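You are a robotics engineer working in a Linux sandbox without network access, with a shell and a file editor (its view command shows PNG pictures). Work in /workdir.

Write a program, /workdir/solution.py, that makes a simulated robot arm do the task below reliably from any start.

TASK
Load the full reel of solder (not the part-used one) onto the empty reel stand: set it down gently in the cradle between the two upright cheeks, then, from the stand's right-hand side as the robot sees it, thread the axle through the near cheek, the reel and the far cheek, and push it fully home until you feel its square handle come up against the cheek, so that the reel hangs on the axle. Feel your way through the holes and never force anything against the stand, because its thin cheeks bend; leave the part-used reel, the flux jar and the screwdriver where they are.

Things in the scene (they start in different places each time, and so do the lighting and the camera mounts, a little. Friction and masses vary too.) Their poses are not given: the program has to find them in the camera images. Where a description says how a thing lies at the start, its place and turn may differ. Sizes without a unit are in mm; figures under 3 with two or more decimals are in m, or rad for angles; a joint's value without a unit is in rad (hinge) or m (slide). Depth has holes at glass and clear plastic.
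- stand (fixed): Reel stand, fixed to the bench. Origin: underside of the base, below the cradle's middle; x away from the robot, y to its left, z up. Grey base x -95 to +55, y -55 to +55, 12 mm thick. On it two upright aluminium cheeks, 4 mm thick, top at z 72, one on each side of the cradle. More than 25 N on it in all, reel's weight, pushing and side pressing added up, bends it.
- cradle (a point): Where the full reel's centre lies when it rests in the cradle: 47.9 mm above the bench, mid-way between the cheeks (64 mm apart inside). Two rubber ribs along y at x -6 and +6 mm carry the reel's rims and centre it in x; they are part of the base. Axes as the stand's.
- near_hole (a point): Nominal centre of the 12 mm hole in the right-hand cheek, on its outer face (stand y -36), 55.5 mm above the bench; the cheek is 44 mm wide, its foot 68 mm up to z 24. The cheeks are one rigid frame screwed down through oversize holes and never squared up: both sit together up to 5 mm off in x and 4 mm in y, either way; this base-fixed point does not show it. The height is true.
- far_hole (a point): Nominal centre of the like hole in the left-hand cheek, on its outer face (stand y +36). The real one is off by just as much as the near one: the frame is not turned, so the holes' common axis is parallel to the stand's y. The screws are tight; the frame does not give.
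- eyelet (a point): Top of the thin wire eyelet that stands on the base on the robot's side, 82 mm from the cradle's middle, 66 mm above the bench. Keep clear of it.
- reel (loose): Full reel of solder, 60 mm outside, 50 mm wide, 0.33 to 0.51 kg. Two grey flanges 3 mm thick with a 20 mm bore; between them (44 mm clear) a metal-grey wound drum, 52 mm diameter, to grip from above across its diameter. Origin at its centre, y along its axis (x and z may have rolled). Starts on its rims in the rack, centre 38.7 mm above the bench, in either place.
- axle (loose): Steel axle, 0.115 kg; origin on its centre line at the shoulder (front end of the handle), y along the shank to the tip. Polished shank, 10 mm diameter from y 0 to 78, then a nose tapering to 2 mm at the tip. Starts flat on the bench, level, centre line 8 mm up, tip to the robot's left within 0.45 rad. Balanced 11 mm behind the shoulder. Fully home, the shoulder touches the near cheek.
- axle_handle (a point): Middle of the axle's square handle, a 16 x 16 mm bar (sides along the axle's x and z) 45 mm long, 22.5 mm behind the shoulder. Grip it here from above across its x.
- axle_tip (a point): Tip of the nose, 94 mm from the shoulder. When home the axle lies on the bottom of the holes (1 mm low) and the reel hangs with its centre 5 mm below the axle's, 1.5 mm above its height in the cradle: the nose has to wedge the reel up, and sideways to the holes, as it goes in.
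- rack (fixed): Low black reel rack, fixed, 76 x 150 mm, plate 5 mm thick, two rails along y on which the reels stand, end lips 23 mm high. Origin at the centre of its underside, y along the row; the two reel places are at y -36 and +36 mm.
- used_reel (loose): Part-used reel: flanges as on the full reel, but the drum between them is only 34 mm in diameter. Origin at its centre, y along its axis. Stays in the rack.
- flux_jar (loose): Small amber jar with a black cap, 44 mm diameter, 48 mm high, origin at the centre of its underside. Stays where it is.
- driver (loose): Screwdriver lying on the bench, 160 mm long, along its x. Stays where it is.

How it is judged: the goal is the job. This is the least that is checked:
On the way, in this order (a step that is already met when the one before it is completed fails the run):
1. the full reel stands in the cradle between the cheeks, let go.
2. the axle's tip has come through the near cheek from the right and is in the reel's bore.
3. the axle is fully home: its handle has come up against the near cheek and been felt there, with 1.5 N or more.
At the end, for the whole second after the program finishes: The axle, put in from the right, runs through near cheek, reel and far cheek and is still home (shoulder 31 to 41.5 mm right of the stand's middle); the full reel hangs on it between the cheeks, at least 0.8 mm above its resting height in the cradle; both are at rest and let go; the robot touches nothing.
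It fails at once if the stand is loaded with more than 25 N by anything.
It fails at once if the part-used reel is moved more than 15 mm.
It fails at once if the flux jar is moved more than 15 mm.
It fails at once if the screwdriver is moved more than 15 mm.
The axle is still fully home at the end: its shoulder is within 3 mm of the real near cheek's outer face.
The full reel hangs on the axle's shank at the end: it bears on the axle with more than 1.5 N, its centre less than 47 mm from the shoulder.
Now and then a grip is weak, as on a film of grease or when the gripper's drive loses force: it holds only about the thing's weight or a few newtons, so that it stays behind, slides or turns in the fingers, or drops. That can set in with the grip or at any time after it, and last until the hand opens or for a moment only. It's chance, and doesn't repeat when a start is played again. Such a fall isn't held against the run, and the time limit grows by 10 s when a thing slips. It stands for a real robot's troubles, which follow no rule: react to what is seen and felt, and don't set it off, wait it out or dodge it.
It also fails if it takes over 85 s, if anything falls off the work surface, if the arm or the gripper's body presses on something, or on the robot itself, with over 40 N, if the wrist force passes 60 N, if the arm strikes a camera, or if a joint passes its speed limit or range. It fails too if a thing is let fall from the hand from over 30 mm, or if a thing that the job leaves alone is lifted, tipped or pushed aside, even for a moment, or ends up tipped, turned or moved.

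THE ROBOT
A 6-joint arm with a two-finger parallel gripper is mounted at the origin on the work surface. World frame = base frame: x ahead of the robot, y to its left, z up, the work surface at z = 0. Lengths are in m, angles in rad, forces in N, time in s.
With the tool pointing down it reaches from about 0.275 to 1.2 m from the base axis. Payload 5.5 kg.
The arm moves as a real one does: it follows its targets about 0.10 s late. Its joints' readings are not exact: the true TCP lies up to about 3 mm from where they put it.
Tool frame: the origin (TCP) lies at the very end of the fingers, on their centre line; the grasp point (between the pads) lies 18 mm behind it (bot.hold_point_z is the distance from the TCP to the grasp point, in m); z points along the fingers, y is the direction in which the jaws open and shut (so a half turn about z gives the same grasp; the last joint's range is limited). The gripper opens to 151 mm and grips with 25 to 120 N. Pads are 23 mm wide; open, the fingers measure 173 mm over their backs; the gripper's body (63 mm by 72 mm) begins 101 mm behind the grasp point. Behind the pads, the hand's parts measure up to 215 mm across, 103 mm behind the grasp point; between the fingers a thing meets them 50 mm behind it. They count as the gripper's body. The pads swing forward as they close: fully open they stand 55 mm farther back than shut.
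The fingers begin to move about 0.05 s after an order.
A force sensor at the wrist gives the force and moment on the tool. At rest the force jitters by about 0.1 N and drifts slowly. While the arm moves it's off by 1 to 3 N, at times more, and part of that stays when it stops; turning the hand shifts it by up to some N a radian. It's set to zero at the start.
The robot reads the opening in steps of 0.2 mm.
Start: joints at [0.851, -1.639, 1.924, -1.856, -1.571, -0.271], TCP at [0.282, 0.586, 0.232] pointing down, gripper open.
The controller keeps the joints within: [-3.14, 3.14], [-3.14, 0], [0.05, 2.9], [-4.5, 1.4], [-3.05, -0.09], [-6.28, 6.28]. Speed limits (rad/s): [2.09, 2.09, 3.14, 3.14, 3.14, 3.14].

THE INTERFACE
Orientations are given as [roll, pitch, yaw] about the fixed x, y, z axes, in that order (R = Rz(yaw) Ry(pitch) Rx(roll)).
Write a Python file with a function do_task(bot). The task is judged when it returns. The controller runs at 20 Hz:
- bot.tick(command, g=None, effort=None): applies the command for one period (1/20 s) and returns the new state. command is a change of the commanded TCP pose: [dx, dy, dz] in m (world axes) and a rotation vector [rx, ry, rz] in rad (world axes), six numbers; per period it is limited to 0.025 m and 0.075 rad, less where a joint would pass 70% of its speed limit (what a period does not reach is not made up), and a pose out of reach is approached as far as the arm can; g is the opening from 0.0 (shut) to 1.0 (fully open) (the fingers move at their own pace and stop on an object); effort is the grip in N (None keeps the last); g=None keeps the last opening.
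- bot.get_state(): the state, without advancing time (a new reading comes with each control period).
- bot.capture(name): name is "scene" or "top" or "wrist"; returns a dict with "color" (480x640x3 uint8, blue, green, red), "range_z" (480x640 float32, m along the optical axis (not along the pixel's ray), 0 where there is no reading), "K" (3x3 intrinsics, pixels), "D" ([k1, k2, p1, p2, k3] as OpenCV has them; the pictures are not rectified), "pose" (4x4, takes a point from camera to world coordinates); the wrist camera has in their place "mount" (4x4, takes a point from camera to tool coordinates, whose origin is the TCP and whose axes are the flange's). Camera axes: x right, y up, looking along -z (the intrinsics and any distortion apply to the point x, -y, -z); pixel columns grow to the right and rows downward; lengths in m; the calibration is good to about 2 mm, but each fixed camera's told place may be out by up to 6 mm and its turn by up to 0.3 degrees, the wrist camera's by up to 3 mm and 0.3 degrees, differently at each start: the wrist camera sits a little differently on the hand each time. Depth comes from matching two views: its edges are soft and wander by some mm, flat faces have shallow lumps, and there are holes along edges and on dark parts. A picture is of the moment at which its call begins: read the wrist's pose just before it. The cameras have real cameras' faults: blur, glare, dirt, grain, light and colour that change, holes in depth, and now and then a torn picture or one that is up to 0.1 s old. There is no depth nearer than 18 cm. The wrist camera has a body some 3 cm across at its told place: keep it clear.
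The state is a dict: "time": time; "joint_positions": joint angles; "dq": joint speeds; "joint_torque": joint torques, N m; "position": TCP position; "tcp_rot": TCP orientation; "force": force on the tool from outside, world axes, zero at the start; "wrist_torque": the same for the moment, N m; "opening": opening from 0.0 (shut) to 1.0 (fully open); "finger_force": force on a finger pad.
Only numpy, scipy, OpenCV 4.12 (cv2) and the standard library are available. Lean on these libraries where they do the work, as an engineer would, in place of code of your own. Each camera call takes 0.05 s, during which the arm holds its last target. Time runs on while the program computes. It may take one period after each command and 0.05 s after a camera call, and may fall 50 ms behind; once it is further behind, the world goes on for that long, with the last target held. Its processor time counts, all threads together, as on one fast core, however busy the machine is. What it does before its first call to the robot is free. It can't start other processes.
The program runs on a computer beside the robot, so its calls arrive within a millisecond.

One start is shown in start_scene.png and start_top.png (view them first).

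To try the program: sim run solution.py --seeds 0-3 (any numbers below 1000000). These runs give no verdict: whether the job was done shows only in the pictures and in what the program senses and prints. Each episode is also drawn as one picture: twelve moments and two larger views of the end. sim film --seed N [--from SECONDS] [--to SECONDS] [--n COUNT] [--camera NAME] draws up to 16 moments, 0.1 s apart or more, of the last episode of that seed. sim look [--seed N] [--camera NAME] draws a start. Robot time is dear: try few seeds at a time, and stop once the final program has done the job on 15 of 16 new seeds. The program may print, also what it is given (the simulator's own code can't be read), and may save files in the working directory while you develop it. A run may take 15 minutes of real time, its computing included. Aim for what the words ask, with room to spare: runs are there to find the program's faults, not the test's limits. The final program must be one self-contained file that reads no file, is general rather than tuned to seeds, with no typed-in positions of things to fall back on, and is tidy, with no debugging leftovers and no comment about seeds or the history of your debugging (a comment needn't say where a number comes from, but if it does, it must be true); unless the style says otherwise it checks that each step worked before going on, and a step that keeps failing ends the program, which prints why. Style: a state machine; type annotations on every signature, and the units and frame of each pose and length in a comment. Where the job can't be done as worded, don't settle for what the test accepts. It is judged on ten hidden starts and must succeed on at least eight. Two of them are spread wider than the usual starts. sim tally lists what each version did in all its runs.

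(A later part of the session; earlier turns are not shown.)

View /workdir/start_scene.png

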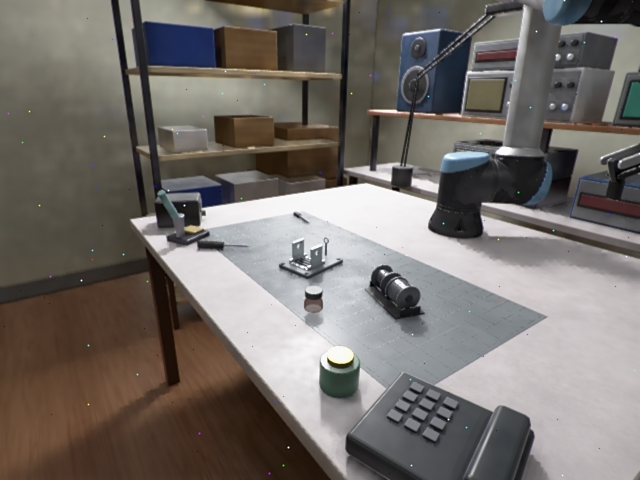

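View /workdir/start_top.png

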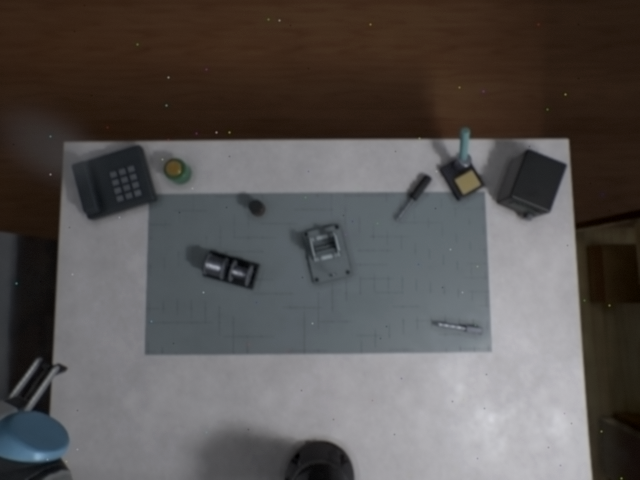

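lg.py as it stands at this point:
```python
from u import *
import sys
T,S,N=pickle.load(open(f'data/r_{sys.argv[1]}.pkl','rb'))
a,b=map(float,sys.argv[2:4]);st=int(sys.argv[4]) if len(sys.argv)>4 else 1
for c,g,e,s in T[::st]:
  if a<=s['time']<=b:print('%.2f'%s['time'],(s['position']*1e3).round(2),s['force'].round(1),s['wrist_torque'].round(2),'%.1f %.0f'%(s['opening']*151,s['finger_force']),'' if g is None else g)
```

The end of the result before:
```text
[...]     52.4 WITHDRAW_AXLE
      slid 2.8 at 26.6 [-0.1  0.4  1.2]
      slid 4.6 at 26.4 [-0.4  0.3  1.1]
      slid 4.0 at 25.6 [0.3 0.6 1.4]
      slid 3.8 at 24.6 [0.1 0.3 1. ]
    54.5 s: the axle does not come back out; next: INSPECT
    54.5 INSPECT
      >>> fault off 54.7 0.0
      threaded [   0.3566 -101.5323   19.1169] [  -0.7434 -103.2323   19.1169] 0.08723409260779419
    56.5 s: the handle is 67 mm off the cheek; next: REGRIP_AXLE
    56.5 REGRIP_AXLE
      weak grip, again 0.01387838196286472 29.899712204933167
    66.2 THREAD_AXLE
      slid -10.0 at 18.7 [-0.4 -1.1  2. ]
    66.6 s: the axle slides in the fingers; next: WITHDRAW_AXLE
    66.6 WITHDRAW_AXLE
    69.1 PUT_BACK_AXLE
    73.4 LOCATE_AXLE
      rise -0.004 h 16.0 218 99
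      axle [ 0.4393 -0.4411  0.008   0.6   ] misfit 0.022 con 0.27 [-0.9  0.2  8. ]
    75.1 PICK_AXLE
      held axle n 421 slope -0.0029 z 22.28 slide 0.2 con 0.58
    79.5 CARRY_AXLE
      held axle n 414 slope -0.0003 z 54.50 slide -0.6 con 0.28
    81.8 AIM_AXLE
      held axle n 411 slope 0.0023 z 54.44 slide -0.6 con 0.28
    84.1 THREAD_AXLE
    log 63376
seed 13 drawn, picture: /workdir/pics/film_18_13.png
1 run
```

```bash
cd /workdir; python3 lg.py 48676 58.6 61.3 4; echo; python3 lg.py 63376 13.9 14.6; echo;  python3 lg.py 63376 47.9 49.3 3; echo; python3 lg.py 63376 58.5 66.6 4; sim film --seed 13 --from 48 --to 67 --n 12 --camera wrist
```

View /workdir/pics/part_2_13.png

```text
58.77 [ 596.58 -195.31    3.33] [-0.7  0.1  2.1] [0.   0.16 0.01] 15.5 10 0.09536423841059603
58.97 [ 596.79 -195.44    3.64] [-0.9  0.3  4.2] [-0.01  0.11 -0.02] 13.3 40 0.0
59.17 [ 596.87 -195.52    3.94] [ 0.2 -0.4  3.5] [-0.27 -0.26 -0.01] 11.5 61 0.0
59.37 [ 596.73 -195.46    4.  ] [ 0.  -0.4  1.8] [-0.33 -0.2  -0.01] 11.5 61 0.0
59.57 [ 596.17 -196.91    9.79] [-0.9  0.6 -0.9] [-0.11 -0.02  0.  ] 11.5 61 
59.77 [ 596.6  -199.09   18.6 ] [-0.3  0.4 -0.9] [-0.01 -0.02  0.  ] 11.5 61 
60.12 [ 596.38 -199.26   18.78] [-0.2  0.6 -1.5] [ 0.02 -0.04 -0.01] 11.5 61 
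60.32 [ 594.86 -206.87   29.44] [ 0.2  0.6 -1.2] [ 0.05 -0.03 -0.  ] 11.5 61 
60.52 [ 593.34 -220.58   48.35] [-0.6 -1.2  0.5] [-0.21 -0.01  0.01] 11.5 61 
60.72 [ 592.86 -221.99   50.37] [-0.7  0.3 -1.3] [-0.02  0.    0.01] 11.5 61 
60.92 [ 593.88 -222.23   50.29] [-0.4  0.3 -1.3] [-0.03 -0.01 -0.  ] 11.5 61 
61.12 [ 594.85 -222.54   50.24] [-0.2  0.4 -0.9] [-0.01 -0.02 -0.  ] 11.5 61 

13.93 [519.43 152.79  99.12] [-1.1  2.3 -3.2] [0.41 0.12 0.01] 49.4 73 
13.97 [523.43 139.23  99.11] [-0.3  1.  -3.2] [0.35 0.11 0.02] 49.4 73 
14.03 [527.96 123.99  99.12] [ 0.2  0.7 -3.8] [0.28 0.08 0.02] 49.4 73 0.34503311258278146
14.07 [532.93 107.41  99.2 ] [-0.9  1.5  1.3] [0.13 0.03 0.01] 51.9 0 0.34503311258278146
14.12 [538.35  89.84  99.43] [-0.4 -0.1  1.3] [0.09 0.03 0.01] 52.1 0 0.0
14.18 [543.79  71.65  99.53] [ 1.9  1.7 -6.2] [ 0.47 -0.64  0.01] 46.6 42 
14.22 [548.5   54.4   99.22] [  2.2 -10.3  -4.1] [-2.76 -0.38 -0.01] 43.6 74 
14.28 [551.68  43.32  99.38] [ 2.2 -5.8 -4.3] [-1.31 -0.45  0.  ] 43.6 80 
14.32 [552.79  38.8   99.27] [ 0.8 -2.4 -5. ] [-0.56 -0.16 -0.  ] 43.6 80 
14.38 [553.07  37.21  99.16] [ 1.1 -0.6 -4.5] [-0.2  -0.06  0.01] 43.6 80 
14.43 [553.1   36.72  99.14] [ 0.9 -0.2 -4.9] [-0.08 -0.03  0.02] 43.6 80 
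14.47 [553.01  36.62  99.5 ] [ 0.6  0.2 -4.7] [-0.01  0.01  0.02] 43.6 80 
14.53 [553.13  36.6   99.95] [ 0.8  0.6 -4.4] [ 0.   -0.03  0.02] 43.6 80 
14.57 [553.18  36.58 100.19] [ 0.8  0.4 -4.8] [ 0.   -0.01  0.02] 43.6 80 

47.97 [ 560.83 -199.21   50.21] [ 0.4 -0.5 -0.9] [-0.03 -0.    0.01] 11.3 61 
48.17 [ 560.93 -198.33   50.21] [ 0.4 -0.5 -0.8] [-0.03  0.    0.01] 11.3 61 0.10331125827814569
48.32 [ 561.01 -197.72   50.21] [ 0.4 -0.3 -1.2] [-0.02 -0.    0.01] 15.7 6 0.10331125827814569
48.47 [ 561.09 -196.98   50.21] [ 0.2 -0.6 -1.1] [-0.01  0.    0.01] 15.9 3 0.10527158780899268
48.67 [ 561.1  -196.18   50.23] [ 0.4 -0.7 -0.9] [-0.05  0.04  0.02] 16.1 1 0.10575805453429406
48.82 [ 561.01 -195.47   50.22] [ 0.2 -0.4 -0.9] [-0.03  0.03  0.02] 16.1 1 0.10580171664819023
48.97 [ 560.92 -194.71   50.23] [ 0.3 -0.1 -0.9] [-0.04  0.04  0.02] 16.1 1 0.1058029943688569
49.17 [ 560.82 -193.93   50.24] [ 0.3 -0.5 -0.8] [-0.03  0.03  0.02] 16.1 1 0.10580052631783811

58.67 [ 561.49 -182.65   51.65] [ 0.5 -0.9  0.3] [-0.01  0.01 -0.  ] 31.9 0 
58.87 [ 561.48 -182.64   36.89] [-0.6  0.  -0.2] [-0. -0.  0.] 31.9 0 
59.07 [ 561.45 -182.62   24.67] [ 0.2 -0.1 -0.1] [-0.01 -0.    0.01] 31.9 0 
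59.27 [ 561.41 -182.59   16.67] [-0.1 -0.2 -0.4] [-0.01 -0.   -0.  ] 31.9 0 
59.47 [ 561.42 -182.58   13.89] [0.2 0.1 0. ] [-0.   -0.    0.01] 31.9 0 
59.67 [ 561.48 -182.63   13.8 ] [0.  0.1 0.2] [-0.  0. -0.] 31.9 0 
59.87 [ 561.46 -182.63   13.8 ] [ 0.1 -0.   0.1] [-0.01 -0.01  0.  ] 25.6 0 0.12781456953642387
60.07 [ 561.49 -182.63   13.81] [-0.1 -0.1  0.2] [-0.02 -0.02  0.  ] 17.2 0 0.10927152317880795
60.27 [ 561.56 -182.71   13.91] [-0.6  0.1  2.2] [0.04 0.21 0.  ] 14.9 17 0.09072847682119206
60.47 [ 561.71 -182.82   14.14] [-0.3 -0.2  3.1] [-0.11  0.08 -0.01] 13.1 41 0.0
60.67 [ 561.59 -182.73   14.15] [ 0.2 -0.5  0.6] [-0.18 -0.11  0.  ] 13.9 30 0.0
60.87 [ 561.59 -182.73   14.15] [ 0.2 -0.2  0.5] [-0.18 -0.12  0.  ] 13.9 30 0.2119205298013245
61.07 [ 561.49 -182.63   14.06] [-0.2  0.1 -0. ] [-0.  0.  0.] 31.9 0 
61.27 [ 561.48 -182.63   13.82] [-0.1  0.  -0.1] [ 0.   -0.01 -0.  ] 31.9 0 0.13245033112582782
61.47 [ 561.48 -182.64   13.8 ] [ 0.  -0.1 -0. ] [ 0.  0. -0.] 17.8 0 0.11390728476821192
61.67 [ 561.51 -182.67   13.85] [-0.3 -0.   1.2] [0.03 0.15 0.  ] 15.5 10 0.09536423841059603
61.87 [ 561.71 -182.84   14.1 ] [-0.2 -0.2  3.6] [-0.05  0.21 -0.01] 13.1 41 0.0
62.07 [ 561.8  -182.92   14.38] [ 0.  -0.5  3.7] [-0.23  0.01  0.  ] 11.3 62 0.0
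62.27 [ 561.74 -182.86   14.49] [ 0.5 -1.   1.6] [-0.34 -0.19  0.  ] 11.3 62 0.0
62.47 [ 561.65 -182.81   14.53] [ 0.4 -0.8  1. ] [-0.25 -0.14 -0.01] 11.3 62 
62.67 [ 561.44 -182.72   14.86] [ 0.2 -0.7 -0.6] [-0.15 -0.01 -0.01] 11.3 61 
62.87 [ 561.45 -182.8    15.85] [ 0.1 -0.6 -0.6] [-0.16  0.01  0.  ] 11.3 62 
63.07 [ 561.46 -182.94   17.3 ] [ 0.3 -1.2 -0.3] [-0.14  0.02  0.02] 11.3 62 
63.27 [ 561.46 -183.11   19.14] [-0.3 -1.4 -0.8] [-0.13  0.01  0.  ] 11.3 62 
63.47 [ 561.5  -183.3    21.38] [-0.3 -1.4 -0.3] [-0.12  0.01 -0.  ] 11.3 62 
63.67 [ 561.5  -183.52   23.9 ] [ 0.2 -2.   0.2] [-0.09 -0.    0.01] 11.3 62 
63.87 [ 561.53 -183.75   26.66] [ 0.2 -1.2  0.7] [-0.04 -0.    0.  ] 11.3 62 
64.07 [ 561.55 -184.     29.58] [-0.3 -1.8  0.4] [ 0.04 -0.   -0.  ] 11.3 62 
64.27 [ 561.52 -184.21   32.54] [ 0.4 -1.3  0.7] [ 0.13 -0.02 -0.  ] 11.3 62 
64.47 [ 561.52 -184.42   35.51] [-0.2 -1.4  0.8] [ 0.23 -0.02  0.  ] 11.3 62 
64.67 [ 561.51 -184.64   38.4 ] [-0.3 -1.6  0.9] [ 0.36 -0.04  0.01] 11.3 62 
64.87 [ 561.52 -184.82   41.13] [ 0.1 -1.1  0.4] [ 0.51 -0.05  0.01] 11.3 62 
65.07 [ 561.5  -184.99   43.59] [ 0.2 -1.1  0.5] [ 0.65 -0.06  0.01] 11.3 62 
65.27 [ 561.47 -185.13   45.75] [ 0.1 -0.8  0.7] [ 0.78 -0.09  0.  ] 11.3 62 
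65.47 [ 561.45 -185.24   47.54] [ 0.1 -0.3  0.2] [ 0.96 -0.12  0.  ] 11.3 62 
65.67 [ 561.46 -185.32   48.94] [ 0.4 -0.8  0.4] [ 1.12 -0.14 -0.  ] 11.3 62 
65.87 [ 561.45 -185.37   49.88] [ 0.2 -0.2  0.2] [ 1.21 -0.17  0.01] 11.3 62 
66.07 [ 561.46 -185.39   50.36] [0.3 0.1 0.2] [ 1.28 -0.16  0.01] 11.3 62 
66.27 [ 561.46 -185.38   50.43] [ 0.2 -0.5 -0.2] [ 1.2  -0.15  0.01] 11.3 62 
66.47 [ 561.62 -184.26   50.51] [ 0.1 -0.6  0.5] [ 0.88 -0.08  0.  ] 11.3 62 
picture: /workdir/pics/part_2_13.png
```

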